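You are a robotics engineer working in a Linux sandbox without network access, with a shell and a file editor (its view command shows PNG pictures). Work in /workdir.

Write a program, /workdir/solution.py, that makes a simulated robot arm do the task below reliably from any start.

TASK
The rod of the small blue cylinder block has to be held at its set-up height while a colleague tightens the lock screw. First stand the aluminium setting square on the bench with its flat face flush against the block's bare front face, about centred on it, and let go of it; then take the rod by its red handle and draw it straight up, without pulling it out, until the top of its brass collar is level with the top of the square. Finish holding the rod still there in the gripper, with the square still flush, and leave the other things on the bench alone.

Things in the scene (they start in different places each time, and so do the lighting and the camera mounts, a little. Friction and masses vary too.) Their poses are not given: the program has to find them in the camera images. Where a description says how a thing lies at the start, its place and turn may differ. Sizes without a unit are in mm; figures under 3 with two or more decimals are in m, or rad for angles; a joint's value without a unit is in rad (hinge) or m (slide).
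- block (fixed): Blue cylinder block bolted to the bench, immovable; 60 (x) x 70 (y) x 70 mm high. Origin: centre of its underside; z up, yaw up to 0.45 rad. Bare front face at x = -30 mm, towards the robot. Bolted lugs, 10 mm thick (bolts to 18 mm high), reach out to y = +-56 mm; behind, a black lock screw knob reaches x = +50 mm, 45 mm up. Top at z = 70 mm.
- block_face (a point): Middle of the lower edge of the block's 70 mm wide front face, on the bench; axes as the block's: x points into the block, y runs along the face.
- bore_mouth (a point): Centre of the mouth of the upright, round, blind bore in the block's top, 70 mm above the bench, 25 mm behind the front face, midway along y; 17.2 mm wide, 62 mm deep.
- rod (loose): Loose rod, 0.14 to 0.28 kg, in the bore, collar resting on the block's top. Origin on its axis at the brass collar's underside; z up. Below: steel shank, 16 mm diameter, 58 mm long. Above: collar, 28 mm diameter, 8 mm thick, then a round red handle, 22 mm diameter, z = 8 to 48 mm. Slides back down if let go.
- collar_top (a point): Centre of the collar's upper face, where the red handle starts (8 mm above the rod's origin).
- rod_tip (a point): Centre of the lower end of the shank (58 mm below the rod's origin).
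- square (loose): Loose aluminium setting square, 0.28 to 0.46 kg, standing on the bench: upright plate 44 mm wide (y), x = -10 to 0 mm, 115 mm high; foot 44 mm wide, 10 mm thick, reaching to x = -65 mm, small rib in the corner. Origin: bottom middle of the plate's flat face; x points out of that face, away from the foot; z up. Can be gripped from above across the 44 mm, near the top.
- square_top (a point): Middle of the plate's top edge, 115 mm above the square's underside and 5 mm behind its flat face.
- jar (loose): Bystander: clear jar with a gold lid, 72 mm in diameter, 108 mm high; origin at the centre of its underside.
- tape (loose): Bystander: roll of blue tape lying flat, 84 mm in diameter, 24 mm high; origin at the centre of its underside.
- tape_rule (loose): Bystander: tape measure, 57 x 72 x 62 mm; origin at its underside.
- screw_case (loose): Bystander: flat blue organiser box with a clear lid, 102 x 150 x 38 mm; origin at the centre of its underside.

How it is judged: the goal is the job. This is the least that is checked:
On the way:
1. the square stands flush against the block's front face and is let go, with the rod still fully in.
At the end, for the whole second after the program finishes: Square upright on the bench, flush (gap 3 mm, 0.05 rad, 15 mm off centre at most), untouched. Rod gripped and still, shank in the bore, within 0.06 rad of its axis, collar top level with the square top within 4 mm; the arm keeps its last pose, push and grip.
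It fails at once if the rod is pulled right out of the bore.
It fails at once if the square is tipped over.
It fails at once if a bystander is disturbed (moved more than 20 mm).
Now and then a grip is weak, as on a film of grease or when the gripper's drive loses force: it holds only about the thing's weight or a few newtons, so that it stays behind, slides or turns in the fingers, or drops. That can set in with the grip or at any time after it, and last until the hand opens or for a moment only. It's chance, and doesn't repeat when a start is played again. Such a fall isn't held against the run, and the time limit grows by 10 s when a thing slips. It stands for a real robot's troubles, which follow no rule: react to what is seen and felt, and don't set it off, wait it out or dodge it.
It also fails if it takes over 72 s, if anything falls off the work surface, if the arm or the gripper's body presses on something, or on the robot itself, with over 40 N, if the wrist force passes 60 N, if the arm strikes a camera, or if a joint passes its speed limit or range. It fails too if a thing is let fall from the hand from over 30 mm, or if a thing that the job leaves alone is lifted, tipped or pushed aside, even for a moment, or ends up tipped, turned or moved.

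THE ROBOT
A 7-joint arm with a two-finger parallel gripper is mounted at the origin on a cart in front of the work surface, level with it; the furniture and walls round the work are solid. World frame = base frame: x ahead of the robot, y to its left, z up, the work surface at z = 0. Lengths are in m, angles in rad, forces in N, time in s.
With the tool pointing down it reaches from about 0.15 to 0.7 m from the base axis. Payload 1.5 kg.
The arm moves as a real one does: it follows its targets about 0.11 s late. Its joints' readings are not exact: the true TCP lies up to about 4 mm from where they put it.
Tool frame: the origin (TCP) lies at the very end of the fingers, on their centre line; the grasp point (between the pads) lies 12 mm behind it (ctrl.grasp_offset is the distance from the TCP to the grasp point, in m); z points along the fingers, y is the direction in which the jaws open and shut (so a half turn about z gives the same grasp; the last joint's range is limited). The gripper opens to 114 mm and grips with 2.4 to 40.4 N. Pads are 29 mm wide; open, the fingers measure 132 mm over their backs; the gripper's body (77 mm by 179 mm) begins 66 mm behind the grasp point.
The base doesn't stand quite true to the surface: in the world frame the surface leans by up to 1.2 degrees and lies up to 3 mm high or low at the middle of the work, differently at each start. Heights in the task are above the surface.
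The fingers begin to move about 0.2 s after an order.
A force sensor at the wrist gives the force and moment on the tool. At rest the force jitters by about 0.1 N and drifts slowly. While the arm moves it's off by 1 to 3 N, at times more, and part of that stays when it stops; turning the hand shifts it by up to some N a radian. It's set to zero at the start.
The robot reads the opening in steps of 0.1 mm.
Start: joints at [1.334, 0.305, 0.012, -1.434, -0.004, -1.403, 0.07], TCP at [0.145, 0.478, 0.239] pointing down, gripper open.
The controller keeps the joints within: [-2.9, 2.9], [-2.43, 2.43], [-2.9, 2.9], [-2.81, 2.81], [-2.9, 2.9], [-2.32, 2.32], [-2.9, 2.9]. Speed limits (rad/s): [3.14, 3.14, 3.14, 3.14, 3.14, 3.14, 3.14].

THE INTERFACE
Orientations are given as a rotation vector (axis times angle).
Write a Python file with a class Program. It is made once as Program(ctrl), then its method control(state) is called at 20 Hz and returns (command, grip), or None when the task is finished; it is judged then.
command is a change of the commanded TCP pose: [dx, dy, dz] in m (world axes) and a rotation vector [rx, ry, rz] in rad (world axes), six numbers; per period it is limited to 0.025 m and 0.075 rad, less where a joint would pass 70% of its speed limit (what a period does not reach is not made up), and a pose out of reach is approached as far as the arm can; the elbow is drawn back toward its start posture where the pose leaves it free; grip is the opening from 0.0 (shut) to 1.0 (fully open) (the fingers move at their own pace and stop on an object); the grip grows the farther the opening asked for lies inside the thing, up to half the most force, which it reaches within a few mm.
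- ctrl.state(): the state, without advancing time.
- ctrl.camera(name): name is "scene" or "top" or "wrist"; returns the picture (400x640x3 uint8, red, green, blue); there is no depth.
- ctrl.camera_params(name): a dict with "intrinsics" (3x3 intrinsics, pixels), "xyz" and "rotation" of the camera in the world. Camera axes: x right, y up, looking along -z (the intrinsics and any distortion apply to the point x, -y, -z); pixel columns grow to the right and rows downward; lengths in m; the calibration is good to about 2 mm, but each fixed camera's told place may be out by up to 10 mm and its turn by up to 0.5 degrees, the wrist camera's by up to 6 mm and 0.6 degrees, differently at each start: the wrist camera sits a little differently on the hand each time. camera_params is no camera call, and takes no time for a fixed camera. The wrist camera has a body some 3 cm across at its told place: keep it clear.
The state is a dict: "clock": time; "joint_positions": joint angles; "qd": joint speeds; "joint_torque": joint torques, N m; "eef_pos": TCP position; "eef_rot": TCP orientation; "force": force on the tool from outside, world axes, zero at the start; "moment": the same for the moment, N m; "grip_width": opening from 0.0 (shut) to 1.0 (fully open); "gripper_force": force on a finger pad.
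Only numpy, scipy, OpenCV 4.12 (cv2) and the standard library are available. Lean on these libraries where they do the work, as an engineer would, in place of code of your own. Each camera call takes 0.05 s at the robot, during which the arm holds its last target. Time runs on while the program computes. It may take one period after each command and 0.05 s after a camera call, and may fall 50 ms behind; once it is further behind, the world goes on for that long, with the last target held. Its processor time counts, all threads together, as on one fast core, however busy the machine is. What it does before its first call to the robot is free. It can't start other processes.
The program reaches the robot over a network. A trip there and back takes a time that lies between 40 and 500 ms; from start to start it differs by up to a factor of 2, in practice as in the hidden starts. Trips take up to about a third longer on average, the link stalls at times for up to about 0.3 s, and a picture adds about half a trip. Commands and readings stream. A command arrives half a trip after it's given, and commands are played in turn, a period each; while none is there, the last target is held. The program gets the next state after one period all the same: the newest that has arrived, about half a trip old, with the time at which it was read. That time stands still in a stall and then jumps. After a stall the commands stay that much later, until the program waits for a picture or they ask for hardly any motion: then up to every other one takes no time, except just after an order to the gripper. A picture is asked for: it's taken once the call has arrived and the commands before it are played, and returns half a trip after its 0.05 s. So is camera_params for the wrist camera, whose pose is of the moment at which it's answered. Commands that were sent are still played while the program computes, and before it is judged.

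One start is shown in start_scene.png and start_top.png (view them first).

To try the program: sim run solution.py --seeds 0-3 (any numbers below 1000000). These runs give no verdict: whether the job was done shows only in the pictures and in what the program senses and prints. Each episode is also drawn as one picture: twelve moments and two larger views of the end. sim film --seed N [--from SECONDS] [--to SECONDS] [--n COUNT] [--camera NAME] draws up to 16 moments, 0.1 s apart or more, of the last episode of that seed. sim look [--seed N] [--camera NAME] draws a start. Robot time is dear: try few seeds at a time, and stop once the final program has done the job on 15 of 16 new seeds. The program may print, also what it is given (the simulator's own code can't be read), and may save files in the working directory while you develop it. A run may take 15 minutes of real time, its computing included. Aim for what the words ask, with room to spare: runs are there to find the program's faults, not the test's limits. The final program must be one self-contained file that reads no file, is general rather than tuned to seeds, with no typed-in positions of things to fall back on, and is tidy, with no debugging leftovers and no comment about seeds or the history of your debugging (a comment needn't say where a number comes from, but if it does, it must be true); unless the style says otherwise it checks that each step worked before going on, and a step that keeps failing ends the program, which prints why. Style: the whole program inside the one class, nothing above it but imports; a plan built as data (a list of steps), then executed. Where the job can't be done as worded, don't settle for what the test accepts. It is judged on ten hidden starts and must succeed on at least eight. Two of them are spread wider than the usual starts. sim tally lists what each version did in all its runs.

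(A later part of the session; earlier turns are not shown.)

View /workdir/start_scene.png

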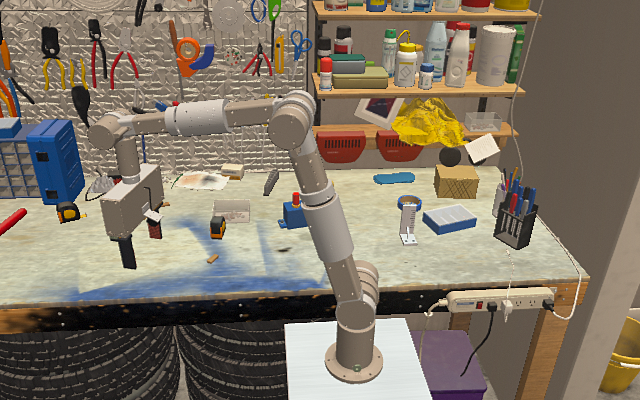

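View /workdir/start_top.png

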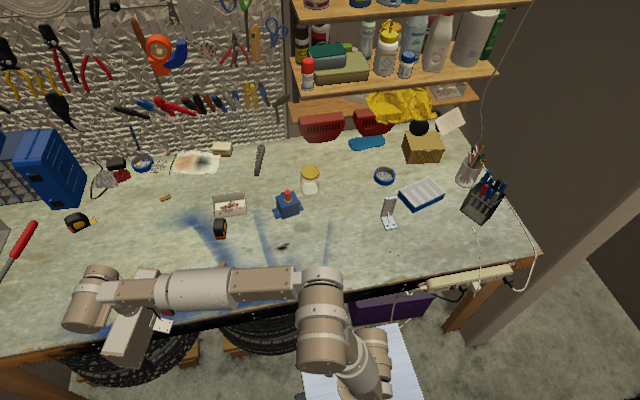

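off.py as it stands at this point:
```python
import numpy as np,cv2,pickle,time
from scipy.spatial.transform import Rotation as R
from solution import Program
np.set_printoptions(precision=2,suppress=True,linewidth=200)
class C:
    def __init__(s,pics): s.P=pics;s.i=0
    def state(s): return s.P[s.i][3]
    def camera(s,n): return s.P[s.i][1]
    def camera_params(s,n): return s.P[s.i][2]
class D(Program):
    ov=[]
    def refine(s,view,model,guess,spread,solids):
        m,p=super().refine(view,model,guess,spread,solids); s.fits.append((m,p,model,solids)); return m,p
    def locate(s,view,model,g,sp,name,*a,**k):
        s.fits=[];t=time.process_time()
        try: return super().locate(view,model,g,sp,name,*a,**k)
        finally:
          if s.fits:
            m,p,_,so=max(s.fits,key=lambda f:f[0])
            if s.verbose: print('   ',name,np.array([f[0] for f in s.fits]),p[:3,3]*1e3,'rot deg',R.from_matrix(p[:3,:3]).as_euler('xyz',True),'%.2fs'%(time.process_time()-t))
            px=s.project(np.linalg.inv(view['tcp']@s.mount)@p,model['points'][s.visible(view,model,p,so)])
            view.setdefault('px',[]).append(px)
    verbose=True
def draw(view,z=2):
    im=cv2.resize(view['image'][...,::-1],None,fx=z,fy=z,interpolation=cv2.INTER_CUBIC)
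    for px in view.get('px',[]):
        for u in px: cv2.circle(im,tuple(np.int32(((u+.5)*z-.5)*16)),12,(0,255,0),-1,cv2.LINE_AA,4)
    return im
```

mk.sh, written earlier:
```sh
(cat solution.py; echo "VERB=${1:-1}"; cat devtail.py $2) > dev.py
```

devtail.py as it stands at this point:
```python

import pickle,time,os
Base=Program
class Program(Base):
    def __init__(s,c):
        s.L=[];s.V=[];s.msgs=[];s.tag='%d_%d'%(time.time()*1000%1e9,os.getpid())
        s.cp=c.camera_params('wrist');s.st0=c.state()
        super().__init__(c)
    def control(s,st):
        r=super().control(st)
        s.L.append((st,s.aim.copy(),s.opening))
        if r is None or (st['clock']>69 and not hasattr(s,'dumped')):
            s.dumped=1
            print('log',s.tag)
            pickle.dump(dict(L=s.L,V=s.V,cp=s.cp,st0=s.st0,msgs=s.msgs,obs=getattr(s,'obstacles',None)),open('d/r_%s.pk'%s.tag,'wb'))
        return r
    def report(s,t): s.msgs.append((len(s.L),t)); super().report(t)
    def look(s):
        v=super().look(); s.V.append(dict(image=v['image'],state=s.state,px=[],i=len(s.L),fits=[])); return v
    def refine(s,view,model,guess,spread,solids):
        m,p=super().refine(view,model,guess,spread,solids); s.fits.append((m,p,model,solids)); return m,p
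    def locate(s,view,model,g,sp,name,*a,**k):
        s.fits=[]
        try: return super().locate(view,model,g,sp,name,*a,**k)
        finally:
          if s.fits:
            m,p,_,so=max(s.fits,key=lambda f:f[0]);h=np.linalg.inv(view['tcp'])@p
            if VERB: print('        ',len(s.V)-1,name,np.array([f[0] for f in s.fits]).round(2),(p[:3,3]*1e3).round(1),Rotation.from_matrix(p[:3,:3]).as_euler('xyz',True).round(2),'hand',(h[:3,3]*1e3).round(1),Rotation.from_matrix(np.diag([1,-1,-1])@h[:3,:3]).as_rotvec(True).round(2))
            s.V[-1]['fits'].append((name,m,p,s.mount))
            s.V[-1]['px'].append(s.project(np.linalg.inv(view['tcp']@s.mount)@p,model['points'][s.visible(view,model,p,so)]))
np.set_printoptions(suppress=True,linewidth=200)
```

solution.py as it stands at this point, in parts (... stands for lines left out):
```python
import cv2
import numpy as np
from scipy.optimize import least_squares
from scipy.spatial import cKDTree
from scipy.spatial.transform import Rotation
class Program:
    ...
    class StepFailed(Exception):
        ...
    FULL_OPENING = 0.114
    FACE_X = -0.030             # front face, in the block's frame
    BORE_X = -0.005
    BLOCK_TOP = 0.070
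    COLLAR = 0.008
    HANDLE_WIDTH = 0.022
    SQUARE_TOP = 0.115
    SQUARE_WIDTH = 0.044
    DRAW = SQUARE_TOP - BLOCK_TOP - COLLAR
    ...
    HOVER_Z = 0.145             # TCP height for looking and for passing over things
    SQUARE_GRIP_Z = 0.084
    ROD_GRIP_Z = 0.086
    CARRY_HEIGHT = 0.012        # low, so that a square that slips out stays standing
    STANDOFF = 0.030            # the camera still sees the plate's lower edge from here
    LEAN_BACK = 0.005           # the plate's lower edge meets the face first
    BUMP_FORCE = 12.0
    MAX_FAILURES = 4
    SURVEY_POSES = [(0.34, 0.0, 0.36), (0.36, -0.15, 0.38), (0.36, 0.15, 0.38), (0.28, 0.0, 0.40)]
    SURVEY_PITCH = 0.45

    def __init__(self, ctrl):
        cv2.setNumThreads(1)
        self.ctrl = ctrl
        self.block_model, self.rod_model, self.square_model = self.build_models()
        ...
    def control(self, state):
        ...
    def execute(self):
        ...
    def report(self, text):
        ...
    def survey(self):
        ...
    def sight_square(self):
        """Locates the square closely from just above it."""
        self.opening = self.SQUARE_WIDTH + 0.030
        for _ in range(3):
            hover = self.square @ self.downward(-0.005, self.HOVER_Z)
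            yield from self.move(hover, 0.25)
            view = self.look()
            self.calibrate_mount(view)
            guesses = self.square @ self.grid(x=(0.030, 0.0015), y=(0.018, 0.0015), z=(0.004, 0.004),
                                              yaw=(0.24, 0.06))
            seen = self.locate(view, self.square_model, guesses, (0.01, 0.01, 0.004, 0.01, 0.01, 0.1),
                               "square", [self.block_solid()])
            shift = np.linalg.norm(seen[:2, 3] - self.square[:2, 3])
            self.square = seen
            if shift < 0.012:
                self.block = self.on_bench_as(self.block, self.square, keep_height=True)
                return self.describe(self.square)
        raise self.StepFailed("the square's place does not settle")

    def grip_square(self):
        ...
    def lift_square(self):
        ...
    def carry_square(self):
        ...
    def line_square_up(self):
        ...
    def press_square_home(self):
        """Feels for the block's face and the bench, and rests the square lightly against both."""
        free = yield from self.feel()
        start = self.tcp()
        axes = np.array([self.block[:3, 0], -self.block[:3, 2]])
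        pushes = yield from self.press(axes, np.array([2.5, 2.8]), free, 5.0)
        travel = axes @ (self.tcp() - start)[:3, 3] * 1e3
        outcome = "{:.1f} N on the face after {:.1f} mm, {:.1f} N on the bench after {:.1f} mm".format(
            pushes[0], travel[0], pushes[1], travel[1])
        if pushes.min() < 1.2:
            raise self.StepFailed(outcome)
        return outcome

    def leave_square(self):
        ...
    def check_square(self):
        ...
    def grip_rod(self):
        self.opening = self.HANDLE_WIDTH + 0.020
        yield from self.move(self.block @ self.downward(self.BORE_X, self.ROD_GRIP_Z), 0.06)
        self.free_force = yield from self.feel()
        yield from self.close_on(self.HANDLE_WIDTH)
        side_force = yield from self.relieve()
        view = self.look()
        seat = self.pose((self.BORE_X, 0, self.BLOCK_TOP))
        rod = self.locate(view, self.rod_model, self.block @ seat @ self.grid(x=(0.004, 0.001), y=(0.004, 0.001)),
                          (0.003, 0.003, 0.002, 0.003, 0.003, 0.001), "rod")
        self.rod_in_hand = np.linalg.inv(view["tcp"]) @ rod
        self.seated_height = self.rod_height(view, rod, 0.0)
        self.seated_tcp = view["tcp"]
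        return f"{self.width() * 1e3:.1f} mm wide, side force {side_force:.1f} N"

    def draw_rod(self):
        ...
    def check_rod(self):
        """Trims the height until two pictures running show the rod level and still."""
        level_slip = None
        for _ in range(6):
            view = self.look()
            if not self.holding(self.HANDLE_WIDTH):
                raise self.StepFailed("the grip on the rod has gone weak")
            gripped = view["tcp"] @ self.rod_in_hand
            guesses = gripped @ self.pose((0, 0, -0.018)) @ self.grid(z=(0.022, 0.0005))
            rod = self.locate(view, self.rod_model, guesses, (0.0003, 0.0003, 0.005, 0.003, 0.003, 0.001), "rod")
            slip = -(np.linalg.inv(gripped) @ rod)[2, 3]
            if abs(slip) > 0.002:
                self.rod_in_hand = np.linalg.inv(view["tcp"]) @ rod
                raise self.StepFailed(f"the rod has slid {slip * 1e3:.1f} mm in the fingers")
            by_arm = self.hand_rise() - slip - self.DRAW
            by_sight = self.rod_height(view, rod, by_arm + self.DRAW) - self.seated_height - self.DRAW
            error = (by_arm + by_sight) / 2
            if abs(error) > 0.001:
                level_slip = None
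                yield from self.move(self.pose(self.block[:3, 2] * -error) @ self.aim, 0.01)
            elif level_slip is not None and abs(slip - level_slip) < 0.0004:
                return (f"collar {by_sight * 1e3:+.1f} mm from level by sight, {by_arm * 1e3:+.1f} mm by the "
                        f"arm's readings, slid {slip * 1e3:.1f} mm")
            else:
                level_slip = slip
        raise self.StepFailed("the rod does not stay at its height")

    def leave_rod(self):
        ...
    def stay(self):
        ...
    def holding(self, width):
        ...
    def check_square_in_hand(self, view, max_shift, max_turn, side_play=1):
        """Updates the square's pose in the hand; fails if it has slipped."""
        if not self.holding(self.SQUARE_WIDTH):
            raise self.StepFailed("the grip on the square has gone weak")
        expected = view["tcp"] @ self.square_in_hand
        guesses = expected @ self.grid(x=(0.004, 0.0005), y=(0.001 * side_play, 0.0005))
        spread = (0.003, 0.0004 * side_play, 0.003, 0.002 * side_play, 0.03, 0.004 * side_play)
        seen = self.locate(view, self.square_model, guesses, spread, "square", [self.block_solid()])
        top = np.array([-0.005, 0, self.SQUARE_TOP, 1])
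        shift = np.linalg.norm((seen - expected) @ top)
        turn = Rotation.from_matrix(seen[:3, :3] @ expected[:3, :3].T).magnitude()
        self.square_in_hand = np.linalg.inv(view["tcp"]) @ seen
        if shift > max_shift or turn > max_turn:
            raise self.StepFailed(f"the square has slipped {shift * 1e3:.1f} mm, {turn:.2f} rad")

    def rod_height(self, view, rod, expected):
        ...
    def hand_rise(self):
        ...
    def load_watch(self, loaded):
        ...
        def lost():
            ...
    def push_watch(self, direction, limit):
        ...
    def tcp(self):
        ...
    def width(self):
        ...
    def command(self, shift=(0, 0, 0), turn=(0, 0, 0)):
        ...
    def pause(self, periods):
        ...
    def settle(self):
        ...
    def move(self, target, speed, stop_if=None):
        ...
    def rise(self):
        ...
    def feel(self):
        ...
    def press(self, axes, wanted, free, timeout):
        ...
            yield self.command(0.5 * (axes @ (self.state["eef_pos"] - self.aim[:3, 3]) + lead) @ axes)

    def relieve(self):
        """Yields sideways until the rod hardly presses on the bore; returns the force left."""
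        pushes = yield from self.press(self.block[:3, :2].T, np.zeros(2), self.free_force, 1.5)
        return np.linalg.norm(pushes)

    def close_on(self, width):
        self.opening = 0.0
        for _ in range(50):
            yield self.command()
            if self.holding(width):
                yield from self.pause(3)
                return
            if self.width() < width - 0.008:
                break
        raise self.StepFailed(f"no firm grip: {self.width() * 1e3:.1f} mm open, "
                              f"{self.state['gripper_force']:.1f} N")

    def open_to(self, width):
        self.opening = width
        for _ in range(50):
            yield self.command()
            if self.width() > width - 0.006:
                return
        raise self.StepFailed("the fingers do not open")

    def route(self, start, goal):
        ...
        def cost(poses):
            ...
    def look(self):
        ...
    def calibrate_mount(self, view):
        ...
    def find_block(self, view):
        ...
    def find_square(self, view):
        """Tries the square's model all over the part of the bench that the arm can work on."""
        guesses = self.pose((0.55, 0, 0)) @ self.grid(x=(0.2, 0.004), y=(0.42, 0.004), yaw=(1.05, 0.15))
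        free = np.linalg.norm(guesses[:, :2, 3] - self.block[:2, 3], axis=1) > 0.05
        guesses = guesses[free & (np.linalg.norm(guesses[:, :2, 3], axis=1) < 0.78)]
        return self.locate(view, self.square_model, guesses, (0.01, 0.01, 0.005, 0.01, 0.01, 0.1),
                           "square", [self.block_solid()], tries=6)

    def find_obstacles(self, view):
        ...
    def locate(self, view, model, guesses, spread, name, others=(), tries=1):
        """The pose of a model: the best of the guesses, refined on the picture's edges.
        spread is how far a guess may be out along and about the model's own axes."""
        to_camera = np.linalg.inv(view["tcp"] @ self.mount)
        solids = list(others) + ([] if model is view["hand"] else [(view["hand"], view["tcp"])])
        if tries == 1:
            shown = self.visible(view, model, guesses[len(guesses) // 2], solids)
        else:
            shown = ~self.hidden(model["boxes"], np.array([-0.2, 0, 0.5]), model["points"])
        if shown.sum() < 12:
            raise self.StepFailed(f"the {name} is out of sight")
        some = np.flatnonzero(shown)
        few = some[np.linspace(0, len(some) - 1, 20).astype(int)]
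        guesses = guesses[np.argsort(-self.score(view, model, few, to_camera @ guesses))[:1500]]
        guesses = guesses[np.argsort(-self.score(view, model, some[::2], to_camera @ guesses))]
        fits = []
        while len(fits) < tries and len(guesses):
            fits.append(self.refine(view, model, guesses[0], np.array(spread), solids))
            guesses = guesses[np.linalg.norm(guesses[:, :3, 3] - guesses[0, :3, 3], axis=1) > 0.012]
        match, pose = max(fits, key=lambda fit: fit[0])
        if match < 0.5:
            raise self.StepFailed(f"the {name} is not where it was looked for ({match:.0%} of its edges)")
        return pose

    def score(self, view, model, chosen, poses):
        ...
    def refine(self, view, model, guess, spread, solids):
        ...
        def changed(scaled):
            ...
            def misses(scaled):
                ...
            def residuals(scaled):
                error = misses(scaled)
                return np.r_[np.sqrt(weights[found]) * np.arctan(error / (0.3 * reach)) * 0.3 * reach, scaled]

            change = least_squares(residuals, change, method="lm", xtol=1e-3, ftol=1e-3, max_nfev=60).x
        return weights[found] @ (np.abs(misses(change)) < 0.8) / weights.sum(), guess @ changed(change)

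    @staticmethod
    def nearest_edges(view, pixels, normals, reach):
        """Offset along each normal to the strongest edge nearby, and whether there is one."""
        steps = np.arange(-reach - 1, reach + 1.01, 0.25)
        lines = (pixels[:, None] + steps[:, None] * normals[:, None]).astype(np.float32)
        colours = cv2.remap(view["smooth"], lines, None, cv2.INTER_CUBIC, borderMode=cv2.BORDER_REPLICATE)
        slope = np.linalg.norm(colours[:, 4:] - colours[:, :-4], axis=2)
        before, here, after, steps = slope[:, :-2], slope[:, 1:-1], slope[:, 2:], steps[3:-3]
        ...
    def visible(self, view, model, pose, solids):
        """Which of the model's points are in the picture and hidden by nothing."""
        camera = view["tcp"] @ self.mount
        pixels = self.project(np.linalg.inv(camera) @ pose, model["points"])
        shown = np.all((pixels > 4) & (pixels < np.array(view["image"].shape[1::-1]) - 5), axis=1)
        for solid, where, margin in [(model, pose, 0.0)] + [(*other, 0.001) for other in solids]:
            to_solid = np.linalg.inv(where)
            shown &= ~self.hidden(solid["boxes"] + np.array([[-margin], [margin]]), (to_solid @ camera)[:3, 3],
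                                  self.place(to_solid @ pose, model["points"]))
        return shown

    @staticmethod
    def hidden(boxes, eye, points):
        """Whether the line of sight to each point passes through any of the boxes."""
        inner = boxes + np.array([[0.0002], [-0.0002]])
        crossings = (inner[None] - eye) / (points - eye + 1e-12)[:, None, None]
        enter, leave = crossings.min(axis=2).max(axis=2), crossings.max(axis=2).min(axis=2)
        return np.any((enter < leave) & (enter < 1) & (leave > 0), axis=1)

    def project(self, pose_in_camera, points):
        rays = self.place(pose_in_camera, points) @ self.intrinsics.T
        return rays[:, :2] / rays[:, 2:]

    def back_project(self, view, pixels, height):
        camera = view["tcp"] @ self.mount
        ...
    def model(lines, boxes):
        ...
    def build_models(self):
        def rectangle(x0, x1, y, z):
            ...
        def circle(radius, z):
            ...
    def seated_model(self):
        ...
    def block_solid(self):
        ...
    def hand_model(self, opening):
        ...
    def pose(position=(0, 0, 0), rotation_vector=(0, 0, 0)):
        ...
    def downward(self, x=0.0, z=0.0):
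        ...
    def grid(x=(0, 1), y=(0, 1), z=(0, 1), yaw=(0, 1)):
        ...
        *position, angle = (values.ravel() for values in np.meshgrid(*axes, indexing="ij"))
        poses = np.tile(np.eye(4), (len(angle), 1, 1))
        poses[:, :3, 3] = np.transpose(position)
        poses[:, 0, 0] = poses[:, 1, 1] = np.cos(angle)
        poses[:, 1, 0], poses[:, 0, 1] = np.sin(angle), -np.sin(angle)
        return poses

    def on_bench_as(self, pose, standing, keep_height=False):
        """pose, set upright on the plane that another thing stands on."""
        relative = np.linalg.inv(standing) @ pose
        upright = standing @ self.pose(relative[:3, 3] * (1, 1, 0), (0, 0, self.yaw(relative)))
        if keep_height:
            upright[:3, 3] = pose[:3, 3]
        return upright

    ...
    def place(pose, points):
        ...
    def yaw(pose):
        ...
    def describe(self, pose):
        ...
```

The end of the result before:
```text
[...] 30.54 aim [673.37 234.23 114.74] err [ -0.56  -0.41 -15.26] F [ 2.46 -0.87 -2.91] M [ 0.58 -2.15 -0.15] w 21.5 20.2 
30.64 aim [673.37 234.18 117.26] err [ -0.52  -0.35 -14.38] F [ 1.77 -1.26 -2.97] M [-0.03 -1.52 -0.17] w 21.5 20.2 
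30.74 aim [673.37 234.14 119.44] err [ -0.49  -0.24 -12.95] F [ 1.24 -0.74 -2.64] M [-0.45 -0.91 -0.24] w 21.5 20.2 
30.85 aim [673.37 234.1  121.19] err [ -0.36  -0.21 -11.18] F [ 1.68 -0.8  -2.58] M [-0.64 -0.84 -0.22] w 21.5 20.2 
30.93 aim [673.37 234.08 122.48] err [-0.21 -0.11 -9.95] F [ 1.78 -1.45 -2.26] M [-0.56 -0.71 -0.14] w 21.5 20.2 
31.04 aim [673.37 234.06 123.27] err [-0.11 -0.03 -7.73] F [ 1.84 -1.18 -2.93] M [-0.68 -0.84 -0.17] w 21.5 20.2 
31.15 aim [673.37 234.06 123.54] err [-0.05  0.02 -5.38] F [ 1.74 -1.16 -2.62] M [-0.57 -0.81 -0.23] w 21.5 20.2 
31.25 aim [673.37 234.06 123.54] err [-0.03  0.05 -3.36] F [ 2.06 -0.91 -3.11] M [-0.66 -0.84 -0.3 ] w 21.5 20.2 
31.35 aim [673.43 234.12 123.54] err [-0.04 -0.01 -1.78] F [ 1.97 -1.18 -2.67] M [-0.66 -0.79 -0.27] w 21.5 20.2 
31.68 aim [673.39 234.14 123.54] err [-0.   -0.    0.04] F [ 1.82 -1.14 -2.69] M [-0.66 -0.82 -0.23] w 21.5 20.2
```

```bash
cd /workdir; cat > ed.py <<'E'
s=open('solution.py').read()
def between(a,b,new):
    global s
    i=s.index(a);j=s.index(b,i);s=s[:i]+new+s[j:]
def rep(a,b):
    global s
    assert s.count(a)==1,(a,s.count(a));s=s.replace(a,b)
def save(): open('solution.py','w').write(s)
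E
python3 - <<'E'
exec(open('ed.py').read())
rep("[(0.34, 0.0, 0.36), (0.36, -0.15, 0.38), (0.36, 0.15, 0.38), (0.28, 0.0, 0.40)]","[(0.34, 0.0, 0.36), (0.40, -0.10, 0.40), (0.30, 0.10, 0.38), (0.42, 0.12, 0.38)]")
rep("x=(0.030, 0.0015), y=(0.018, 0.0015)","x=(0.042, 0.0015), y=(0.018, 0.0015)")
rep("axes = np.array([self.block[:3, 0], -self.block[:3, 2]])","axes = np.array([self.block[:3, 0], -self.block[:3, 2], self.block[:3, 1]])")
rep("np.array([2.5, 2.8])","np.array([2.5, 2.8, 0.0])")
rep("pushes.min() < 1.2","pushes[:2].min() < 1.2")
rep("self.downward(self.BORE_X, self.ROD_GRIP_Z), 0.06)","self.downward(self.BORE_X + 0.002, self.ROD_GRIP_Z), 0.06)")
rep("""        self.seated_tcp = view["tcp"]
""","""        self.seated_tcp = view["tcp"]
        if abs(self.seated_height) > 0.005:
            raise self.StepFailed("the rod is not seated")
""")
rep("abs(slip) > 0.002","abs(slip) > 0.0015")
rep("""                level_slip = slip
""","""                level_slip = slip
                yield from self.pause(6)
""")
between("        guesses = expected @ self.grid(x=(0.004, 0.0005)","        spread =","""        grip = self.pose((-0.005, 0, self.SQUARE_GRIP_Z + self.ctrl.grasp_offset))
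        guesses = expected @ grip @ self.grid(x=(0.005, 0.001), y=(0.0004 * side_play, 0.001), z=(0.015, 0.001),
                                              pitch=(0.2, 0.02)) @ np.linalg.inv(grip)
""")
between("    def grid(","    def on_bench_as",'''    def grid(x=(0, 1), y=(0, 1), z=(0, 1), yaw=(0, 1), pitch=(0, 1)):
        """Poses about the identity, which is the middle one; each argument is (half range, step)."""
        def combinations(*ranges):
            axes = [np.arange(-round(half / step), round(half / step) + 1) * step for half, step in ranges]
            return np.stack(np.meshgrid(*axes, indexing="ij"), axis=-1).reshape(-1, len(axes))

        shifts, turns = combinations(x, y, z), Rotation.from_euler("zy", combinations(yaw, pitch))
        poses = np.tile(np.eye(4), (len(shifts), len(turns), 1, 1))
        poses[:, :, :3, :3] = turns.as_matrix()
        poses[:, :, :3, 3] = shifts[:, None]
        return poses.reshape(-1, 4, 4)

''')
rep("""        guesses = guesses[np.argsort(-self.score(view, model, few, to_camera @ guesses))[:1500]]
        guesses = guesses[np.argsort(-self.score(view, model, some[::2], to_camera @ guesses))]
""","""        kept = np.argsort(-self.score(view, model, few, to_camera @ guesses))[:1500]
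        scores = self.score(view, model, some[::2], to_camera @ guesses[kept])
        if tries == 1:      # of equally good guesses, the one nearest the middle guess wins
            points = np.c_[model["points"][few], np.ones(len(few))]
            away = np.linalg.norm((guesses[kept] - middle) @ points.T, axis=1).mean(axis=1)
            scores = scores - 0.08 * away / (away + 0.004)
        guesses = guesses[kept[np.argsort(-scores)]]
""")
rep("""        if tries == 1:
            shown = self.visible(view, model, guesses[len(guesses) // 2], solids)""","""        middle = guesses[len(guesses) // 2]
        if tries == 1:
            shown = self.visible(view, model, middle, solids)""")
rep("if match < 0.5:","if match < 0.58:")
rep("axis=1) > 0.05","axis=1) > 0.025")
between("        for solid, where, margin in","    @staticmethod\n    def hidden","""        shown &= ~self.hidden(model["boxes"], (np.linalg.inv(pose) @ camera)[:3, 3], model["points"])
        for solid, where in solids:
            to_solid = np.linalg.inv(where)
            shown &= ~self.hidden(solid["boxes"], (to_solid @ camera)[:3, 3],
                                  self.place(to_solid @ pose, model["points"]), margin=0.0006, within=0.975)
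        return shown

""")
between("    def hidden(","    def project",'''    def hidden(boxes, eye, points, margin=-0.0002, within=1.0):
        """Whether the first part (within) of the line of sight to each point meets a box grown by margin."""
        crossings = (boxes + np.array([[-margin], [margin]]) - eye) / (points - eye + 1e-12)[:, None, None]
        enter, leave = crossings.min(axis=2).max(axis=2), crossings.max(axis=2).min(axis=2)
        return np.any((enter < leave) & (enter < within) & (leave > 0), axis=1)

''')
between("    def close_on","    def open_to",'''    def close_on(self, width):
        self.opening = 0.0
        touching = 0
        for _ in range(50):
            yield self.command()
            touching += self.width() < width + 0.002
            if touching >= 4 and self.holding(width):
                return
            if touching >= 12:
                break
        raise self.StepFailed(f"no firm grip: {self.width() * 1e3:.1f} mm open, "
                              f"{self.state['gripper_force']:.1f} N")

''')
save()
E
sed -i "s/obs=getattr(s,'obstacles',None)/obs=getattr(s,'obstacles',None),routes=getattr(s,'routes',[])/" devtail.py
cat >> devtail.py <<'E'
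def _route(s,a,b):
    r=Base.route(s,a,b); s.routes=getattr(s,'routes',[])+[([a]+r,s.block)]; return r
Program.route=_route
E
cat > maps.py <<'E'
import sys,glob,os
from off import *
out=[]
for f in sorted(glob.glob('d/r_*.pk'),key=os.path.getmtime)[-int(sys.argv[1]):]:
    Dd=pickle.load(open(f,'rb'));v=Dd['V'][0];mount=v['fits'][-1][3];T=np.linalg.inv(Program.pose(v['state']['eef_pos'],v['state']['eef_rot'])@mount)
    def pr(p):
        r=Program.place(T,np.c_[p,np.zeros(len(p))])@Dd['cp']['intrinsics'].T;return np.int32(r[:,:2]/r[:,2:]*1.5)
    im=draw(v,1.5)
    if Dd['obs'] is not None:
      for u in pr(Dd['obs']): cv2.circle(im,tuple(u),1,(255,0,255),-1)
    for r,b in Dd['routes'][:1]:
        cv2.polylines(im,[pr(np.array([p[:2,3] for p in r]))],False,(0,255,255))
        for p in r: cv2.polylines(im,[pr(Program.place(p,np.array([[0,.022,0],[0,-.022,0],[-.065,-.022,0],[-.065,.022,0]]))[:,:2])],True,(0,255,255))
    cv2.putText(im,f[4:13],(5,500),0,.7,(255,255,255));out.append(im[:520])
while len(out)%2:out.append(0*out[0])
cv2.imwrite('m.png',np.vstack([np.hstack(out[i:i+2]) for i in range(0,len(out),2)]))
E
sh mk.sh; sim run dev.py --seeds 56,36,29,20; python3 maps.py 4
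```

View /workdir/m.png

```text
seed 56: ran (38.08 s, 0.49 s of it while the program computed)
  peaks (forces smoothed over 0.04 s; joint_speed as a share of its limit): {'wrist_N': 7.18, 'joint_speed': 0.35}
  printed:
             0 hand [0.99] [347.4  -2.3 362.2] [179.85 -25.99  -0.47] hand [3.2 2.6 1.3] [179.95  -0.25  -0.01]
             0 block [0.97 0.37 0.37] [661.2  65.5  -2.8] [-0.58  0.31 12.19] hand [125.  -68.3 466.6] [ 2.42 26.12 12.45]
             0 square [0.97 0.45 0.45 0.34 0.44 0.52] [ 649.8 -282.2   -0.4] [ -0.35   0.39 -10.87] hand [117.4 279.4 461.3] [ -2.52  26.36 -10.28]
      3.8 s  survey: block at (0.661, 0.066, -0.003), yaw 0.21, square at (0.650, -0.282, -0.000), yaw -0.19
             1 hand [0.96] [ 649.2 -283.8  143.7] [179.68   0.27 -10.9 ] hand [3.1 2.7 1.5] [-179.99    0.12    0.  ]
             1 square [0.84] [ 643.7 -283.7   -3.6] [ -0.6   -0.02 -10.21] hand [ -1.6   2.8 148.8] [-0.28 -0.29  0.61]
      7.4 s  sight square: at (0.644, -0.284, -0.004), yaw -0.18
      9.8 s  grip square: 43.8 mm wide, 20 N
             2 square [0.95] [ 643.3 -283.6   -4.1] [ -0.19  -0.2  -10.06] hand [ 4.8 -0.1 96.5] [ 0.41 -0.21  0.01]
     11.2 s  lift square failed: the square has slipped 12.5 mm, 0.01 rad
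             3 hand [0.96] [ 641.2 -284.3  144.5] [179.4   -0.04 -10.13] hand [3.1 2.7 1.5] [-180.      0.12    0.  ]
             3 square [0.87] [ 644.3 -283.5   -4.3] [-0.31 -0.2  -9.31] hand [  5.8  -0.3 150.3] [ 0.3  -0.16  0.74]
     14.1 s  sight square: at (0.644, -0.283, -0.004), yaw -0.16
     16.3 s  grip square: 43.8 mm wide, 20 N
             4 square [0.92] [ 645. -284.    9.] [-0.17 -0.43 -9.73] hand [ 4.6  0.3 82.7] [ 0.15 -0.06 -0.43]
     17.8 s  lift square: done
     23.1 s  carry square: done
             5 square [0.93] [602.5  53.7   9. ] [-0.33 -0.09 12.25] hand [ 4.5  0.3 82.9] [ 0.15 -0.06 -0.43]
             5 block [0.81] [660.1  63.   -3.9] [-0.33 -0.05 11.93] hand [62.8  3.7 95.8] [ 0.15 -0.03 -0.76]
             6 square [0.93] [626.9  56.1   1. ] [-0.34 -0.36 11.93] hand [ 4.4  0.3 83.1] [ 0.16 -0.06 -0.45]
     24.8 s  line square up: done
     27.4 s  press square home: 2.8 N on the face after 3.1 mm, 3.5 N on the bench after 8.1 mm
     29.5 s  let go of square: done
             7 block [0.82] [660.2  62.8  -5.4] [-0.29  0.1  12.03] hand [  5.6   0.2 146.7] [0.03 0.1  0.1 ]
             7 square [0.86] [630.4  57.2  -5.3] [-0.3   0.09 12.73] hand [-24.7  -0.4 146.7] [0.03 0.09 0.8 ]
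     30.8 s  check square: gap 0.3 mm, 0.7 mm off centre, turned 0.012 rad
             8 rod [0.77] [655.4  62.5  65.3] [-0.3   0.1  12.03] hand [-1.8 -0.3 15.5] [-0.    0.01 -0.01]
             8 block [0.91] [659.8  62.6  -4.5] [-0.26  0.14 11.75] hand [ 2.6  0.1 85.3] [ 0.04  0.05 -0.29]
     33.5 s  grip rod: 21.5 mm wide, side force 0.2 N
     35.9 s  draw rod: side force 0.2 N
             9 rod [0.77] [655.4  62.8 102.3] [-0.31  0.13 12.02] hand [-1.8 -0.4 15.4] [-0.02  0.02 -0.01]
             9 block [0.81] [660.   62.8  -5.2] [-0.3   0.16 11.89] hand [  2.9   0.  122.8] [-0.01  0.06 -0.14]
             10 rod [0.78] [655.5  62.8 102.7] [-0.31  0.08 12.02] hand [-1.8 -0.4 15.3] [-0.03  0.02 -0.01]
             10 block [0.81] [660.   62.8  -5.1] [-0.3   0.14 11.87] hand [  2.7   0.  123.1] [-0.01  0.07 -0.16]
     36.7 s  check rod: collar +1.0 mm from level by sight, +0.4 mm by the arm's readings, slid -0.2 mm
    log 221734596_2032
seed 36: ran (44.4 s, 0.57 s of it while the program computed)
  peaks (forces smoothed over 0.04 s; joint_speed as a share of its limit): {'wrist_N': 5.7, 'joint_speed': 0.44}
  printed:
             0 hand [0.99] [345.3  -3.2 360.2] [179.82 -25.98  -0.21] hand [0.3 3.2 2.2] [-179.95   -0.01   -0.01]
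             0 block [0.9  0.46 0.48] [469.   63.8   0.3] [-0.41  0.19 -4.49] hand [-46.3 -65.8 379.5] [-1.14 26.17 -4.05]
             0 square [0.84 0.44 0.43 0.45 0.54 0.43] [ 655.1 -191.1    0.5] [ 0.17  0.35 23.2 ] hand [122.  188.1 462.2] [ 5.62 25.94 23.05]
      3.8 s  survey: block at (0.469, 0.064, 0.000), yaw -0.08, square at (0.655, -0.191, 0.001), yaw 0.40
             1 hand [0.97] [ 653.7 -195.8  143.8] [-179.82    0.25   23.25] hand [0.3 3.3 2.3] [-179.96    0.01    0.02]
             1 square [0.87] [ 649.6 -194.9   -5.8] [ 0.41  0.14 22.9 ] hand [ -2.6   1.2 152. ] [ 0.27 -0.11 -0.36]
      7.7 s  sight square: at (0.650, -0.195, -0.006), yaw 0.40
     10.0 s  grip square: 43.8 mm wide, 20 N
             2 square [0.89] [ 649.3 -195.7    8.1] [ 0.52 -0.16 22.44] hand [ 4.3  0.6 82.1] [ 0.1  -0.28 -0.48]
     11.4 s  lift square: done
     18.5 s  carry square: done
             3 square [0.94] [409.4  68.6  13.2] [ 0.32  0.27 -4.45] hand [ 4.3  0.6 81.7] [ 0.1  -0.3  -0.46]
             3 block [0.7] [467.1  63.8   0.7] [ 0.28  0.29 -4.54] hand [62.4  1.4 93.6] [ 0.07 -0.28 -0.54]
             4 square [1.] [433.6  66.5   5.4] [ 0.3  -0.28 -4.53] hand [ 4.6  0.6 82.3] [ 0.1  -0.55 -0.48]
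     20.7 s  line square up: done
     23.1 s  press square home: 2.4 N on the face after 2.8 mm, 2.2 N on the bench after 8.7 mm
     25.0 s  let go of square: done
             5 block [0.87] [467.5  63.1  -0.6] [ 0.21  0.28 -4.59] hand [  5.3   1.1 146.4] [-0.09  0.02 -0.1 ]
             5 square [0.82] [437.5  68.8  -0.5] [ 0.21  0.27 -3.78] hand [-25.   -2.3 146.4] [-0.09  0.02  0.71]
     26.6 s  check square: gap 0.3 mm, 3.3 mm off centre, turned 0.014 rad
             6 rod [0.74] [462.4  63.7  69.6] [ 0.21  0.29 -4.59] hand [-2.4 -0.3 15.9] [ 0.    0.01 -0.04]
             6 block [0.9] [466.9  62.7  -0.1] [ 0.23  0.31 -4.76] hand [ 2.6  0.5 85.5] [ 0.02  0.02 -0.21]
     29.4 s  grip rod: 21.5 mm wide, side force 0.0 N
     31.8 s  draw rod: side force 0.2 N
             7 rod [0.83] [462.6  63.7 105.1] [ 0.23  0.29 -4.6 ] hand [-2.4 -0.2 17.4] [ 0.01  0.03 -0.04]
     32.3 s  check rod failed: the rod has slid 1.6 mm in the fingers
             8 block [0.84] [467.3  63.3  -1. ] [ 0.09  0.32 -4.57] hand [  4.7   0.  145.5] [-0.13  0.06 -0.02]
             8 square [0.87] [437.2  68.9  -0.8] [ 0.09  0.31 -3.94] hand [-25.7  -3.1 145.5] [-0.13  0.05  0.61]
     36.8 s  check square: gap 0.4 mm, 3.1 mm off centre, turned 0.011 rad
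             9 rod [0.77] [462.5  63.7  69.4] [ 0.08  0.34 -4.57] hand [-2.2 -0.2 15.8] [-0.01  0.03  0.01]
             9 block [0.88] [466.8  62.7  -0.1] [ 0.11  0.36 -4.71] hand [ 2.6  0.5 85.2] [ 0.02  0.05 -0.12]
     39.5 s  grip rod: 21.5 mm wide, side force 0.1 N
     42.1 s  draw rod: side force 0.0 N
             10 rod [0.73] [462.7  63.8 106.4] [ 0.06  0.32 -4.55] hand [-2.3 -0.3 15.7] [-0.03  0.01  0.01]
             10 block [0.83] [467.2  62.9  -0.8] [ 0.08  0.31 -4.63] hand [  2.9   0.4 122.9] [-0.01 -0.   -0.07]
             11 rod [0.7] [462.7  63.8 106.4] [ 0.06  0.32 -4.55] hand [-2.3 -0.3 15.7] [-0.03  0.01  0.01]
             11 block [0.83] [467.2  62.9  -0.7] [ 0.09  0.33 -4.62] hand [  2.9   0.4 122.7] [-0.01  0.02 -0.06]
     43.0 s  check rod: collar +0.7 mm from level by sight, +0.1 mm by the arm's readings, slid -0.2 mm
    log 221734523_2034
seed 29: ran (29.47 s, 0.68 s of it while the program computed)
  peaks (forces smoothed over 0.04 s; joint_speed as a share of its limit): {'wrist_N': 5.42, 'joint_speed': 0.29}
  printed:
             0 hand [0.93] [337.   -0.9 361.6] [179.79 -25.91   0.18] hand [-3.5  1.4 -3.3] [-179.91   -0.36    0.08]
             0 block [0.9  0.43 0.4 ] [506.1  47.9  -2.7] [ -1.12  -0.41 -11.28] hand [-11. -49. 398.] [ -3.49  25.59 -10.71]
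             0 square [0.97 0.53 0.28 0.51 0.4  0.29] [503.  -92.6  -3.9] [-0.78  0.05 -2.92] hand [-14.1  91.5 398.3] [-1.22 26.03 -2.58]
      3.7 s  survey: block at (0.506, 0.048, -0.003), yaw -0.20, square at (0.503, -0.093, -0.004), yaw -0.05
             1 hand [0.94] [495.4 -91.5 144.8] [179.29  -0.03  -2.79] hand [-3.5  1.5 -3.1] [-179.93   -0.13    0.04]
             1 square [0.84] [498.3 -94.2  -4.8] [-0.75 -0.24 -3.53] hand [ -0.7   1.9 146.5] [ 0.03 -0.18 -0.65]
      6.9 s  sight square: at (0.498, -0.094, -0.005), yaw -0.06
      9.2 s  grip square: 43.8 mm wide, 20 N
             2 square [0.88] [498.2 -94.5   7.6] [-0.49 -0.63 -4.  ] hand [ 5.1  0.5 83.4] [ 0.26 -0.38 -0.48]
     10.5 s  lift square: done
     15.2 s  carry square: done
             3 square [0.91] [447.2  59.8   9. ] [ -0.7   -0.38 -11.3 ] hand [ 5.1  0.5 83.4] [ 0.26 -0.41 -0.51]
             3 block [0.77] [506.1  47.3  -3.2] [ -0.74  -0.35 -11.33] hand [65.3  1.6 95.6] [ 0.22 -0.37 -0.54]
             4 square [0.98] [473.   53.9   1.4] [ -0.74  -0.87 -11.34] hand [ 5.4  0.5 83.7] [ 0.25 -0.64 -0.54]
     17.0 s  line square up: done
     19.4 s  press square home: 3.3 N on the face after 2.5 mm, 1.9 N on the bench after 9.4 mm
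     21.2 s  let go of square: done
             5 block [0.89] [505.7  46.7  -4.1] [ -0.74  -0.32 -11.42] hand [  4.6   0.8 146.1] [-0.02  0.06 -0.09]
             5 square [0.88] [476.5  54.9  -4.4] [ -0.75  -0.31 -10.72] hand [-25.8  -1.6 146.1] [-0.02  0.06  0.61]
     22.3 s  check square: gap 0.3 mm, 2.3 mm off centre, turned 0.012 rad
             6 rod [0.91] [499.5  48.5  64.3] [ -0.74  -0.34 -11.42] hand [-3.1  0.3 17.5] [ 0.01 -0.03 -0.02]
             6 block [0.9] [505.6  46.2  -3.6] [ -0.75  -0.3  -11.44] hand [ 3.   0.4 85.5] [ 0.    0.01 -0.05]
     25.0 s  grip rod: 21.5 mm wide, side force 0.3 N
     27.3 s  draw rod: side force 0.1 N
             7 rod [0.82] [499.3  48.9 101. ] [ -0.72  -0.37 -11.43] hand [-3.1  0.3 17.8] [ 0.02 -0.05 -0.02]
             7 block [0.85] [505.8  46.4  -4.4] [ -0.73  -0.35 -11.37] hand [  3.1   0.1 123.3] [ 0.01 -0.03  0.04]
             8 rod [0.85] [499.4  48.9 101.3] [ -0.72  -0.4  -11.43] hand [-3.1  0.3 17.8] [ 0.02 -0.05 -0.02]
             8 block [0.85] [505.8  46.5  -4.5] [ -0.73  -0.35 -11.37] hand [  3.    0.  123.6] [ 0.02 -0.    0.04]
     28.1 s  check rod: collar +0.8 mm from level by sight, -0.1 mm by the arm's readings, slid 0.3 mm
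    log 221734786_2033
seed 20: ran (44.58 s, 0.68 s of it while the program computed)
  peaks (forces smoothed over 0.04 s; joint_speed as a share of its limit): {'wrist_N': 8.87, 'joint_speed': 0.28}
  printed:
             0 hand [0.94] [340.1  -1.  366.8] [179.75 -26.12  -0.  ] hand [-0.4  1.3 -2.9] [-179.96   -0.11    0.09]
             0 block [0.96 0.42 0.42] [ 436.7 -140.5   -1.2] [-0.21 -0.3   1.8 ] hand [-75.8 139.  370.7] [ 0.48 25.87  1.95]
             0 square [0.88 0.38 0.47 0.36 0.39 0.35] [584.2 207.8  -3.3] [-0.02  0.02 48.59] hand [  55.2 -209.7  435.9] [11.33 24.49 47.86]
      4.1 s  survey: block at (0.437, -0.140, -0.001), yaw 0.03, square at (0.584, 0.208, -0.003), yaw 0.85
             1 hand [0.92] [582.  203.1 144.6] [-179.94    0.01   48.58] hand [-0.4  1.4 -2.7] [-179.92    0.03    0.05]
             1 square [0.83] [589.3 204.4  -6.9] [-0.7   0.17 47.77] hand [  5.4   6.  148.8] [-0.68  0.2  -0.82]
      8.1 s  sight square: at (0.589, 0.204, -0.007), yaw 0.83
     10.6 s  grip square: 43.8 mm wide, 20 N
             2 square [0.79] [589.4 205.1  -5.3] [-0.57  0.18 47.77] hand [ 5.6 -0.5 94.3] [0.12 0.01 0.02]
     12.4 s  lift square failed: the square has slipped 11.7 mm, 0.00 rad
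             3 hand [0.93] [585.8 201.7 144.2] [179.38   0.18  47.76] hand [-0.4  1.4 -2.7] [-179.92    0.02    0.05]
             3 square [0.84] [589.4 205.1  -6.1] [-0.75  0.15 48.23] hand [  4.9  -0.2 147.6] [-0.05 -0.    0.46]
     15.2 s  sight square: at (0.589, 0.205, -0.006), yaw 0.84
     17.4 s  grip square: 43.8 mm wide, 20 N
             4 square [0.74] [589.6 206.4   6.5] [-0.57 -0.   48.06] hand [ 5.6 -0.6 83.4] [ 0.2  -0.09 -0.18]
     19.0 s  lift square: done
     28.0 s  carry square: done
             5 square [0.77] [ 376.7 -142.2   10.4] [-0.61 -0.25  1.78] hand [ 5.6 -0.6 83.3] [ 0.22  0.09 -0.21]
             5 block [0.7] [ 437.  -142.6   -2.1] [-0.62 -0.48  1.59] hand [65.8  1.7 96.1] [ 0.2  -0.14 -0.39]
             6 square [0.65] [ 402.7 -143.6    2.6] [-0.61 -0.58  1.57] hand [ 5.3 -0.5 83.2] [ 0.22  0.27 -0.23]
     30.6 s  line square up: done
     32.9 s  press square home: 2.9 N on the face after 3.7 mm, 2.3 N on the bench after 4.8 mm
     35.3 s  let go of square: done
             7 block [0.86] [ 436.6 -142.8   -2.7] [-0.49 -0.44  1.66] hand [  4.5   0.1 145.7] [0.13 0.07 0.07]
             7 square [0.8] [ 406.4 -142.7   -2.9] [-0.5  -0.43  2.35] hand [-25.7  -0.9 145.6] [0.13 0.07 0.76]
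     36.7 s  check square: gap 0.2 mm, 1.0 mm off centre, turned 0.012 rad
             8 rod [0.94] [ 430.1 -142.7   65.4] [-0.49 -0.45  1.66] hand [-3.   0.4 17.9] [-0.   -0.01 -0.01]
             8 block [0.88] [ 436.7 -143.1   -2.4] [-0.46 -0.38  1.55] hand [ 3.1  0.3 85.8] [ 0.03  0.05 -0.11]
     39.6 s  grip rod: 21.5 mm wide, side force 0.2 N
     42.0 s  draw rod: side force 0.1 N
             9 rod [0.84] [ 429.7 -142.4  102. ] [-0.49 -0.47  1.66] hand [-3.1  0.4 18.4] [ 0.   -0.03 -0.01]
             9 block [0.79] [ 436.6 -142.8   -3.5] [-0.48 -0.43  1.64] hand [  3.    0.1 124. ] [ 0.01  0.02 -0.02]
             10 rod [0.81] [ 429.8 -142.4  102. ] [-0.5  -0.49  1.66] hand [-3.1  0.4 18.4] [ 0.   -0.03 -0.01]
             10 block [0.82] [ 436.6 -143.    -3.7] [-0.49 -0.47  1.76] hand [  2.8   0.2 124.1] [ 0.01 -0.01  0.09]
     43.1 s  check rod: collar +0.8 mm from level by sight, -0.4 mm by the arm's readings, slid 0.6 mm
    log 221734749_2035
seed 20 drawn, picture: /workdir/pics/film_8_20.png
seed 29 drawn, picture: /workdir/pics/film_8_29.png
seed 36 drawn, picture: /workdir/pics/film_8_36.png
seed 56 drawn, picture: /workdir/pics/film_8_56.png
4 run
```

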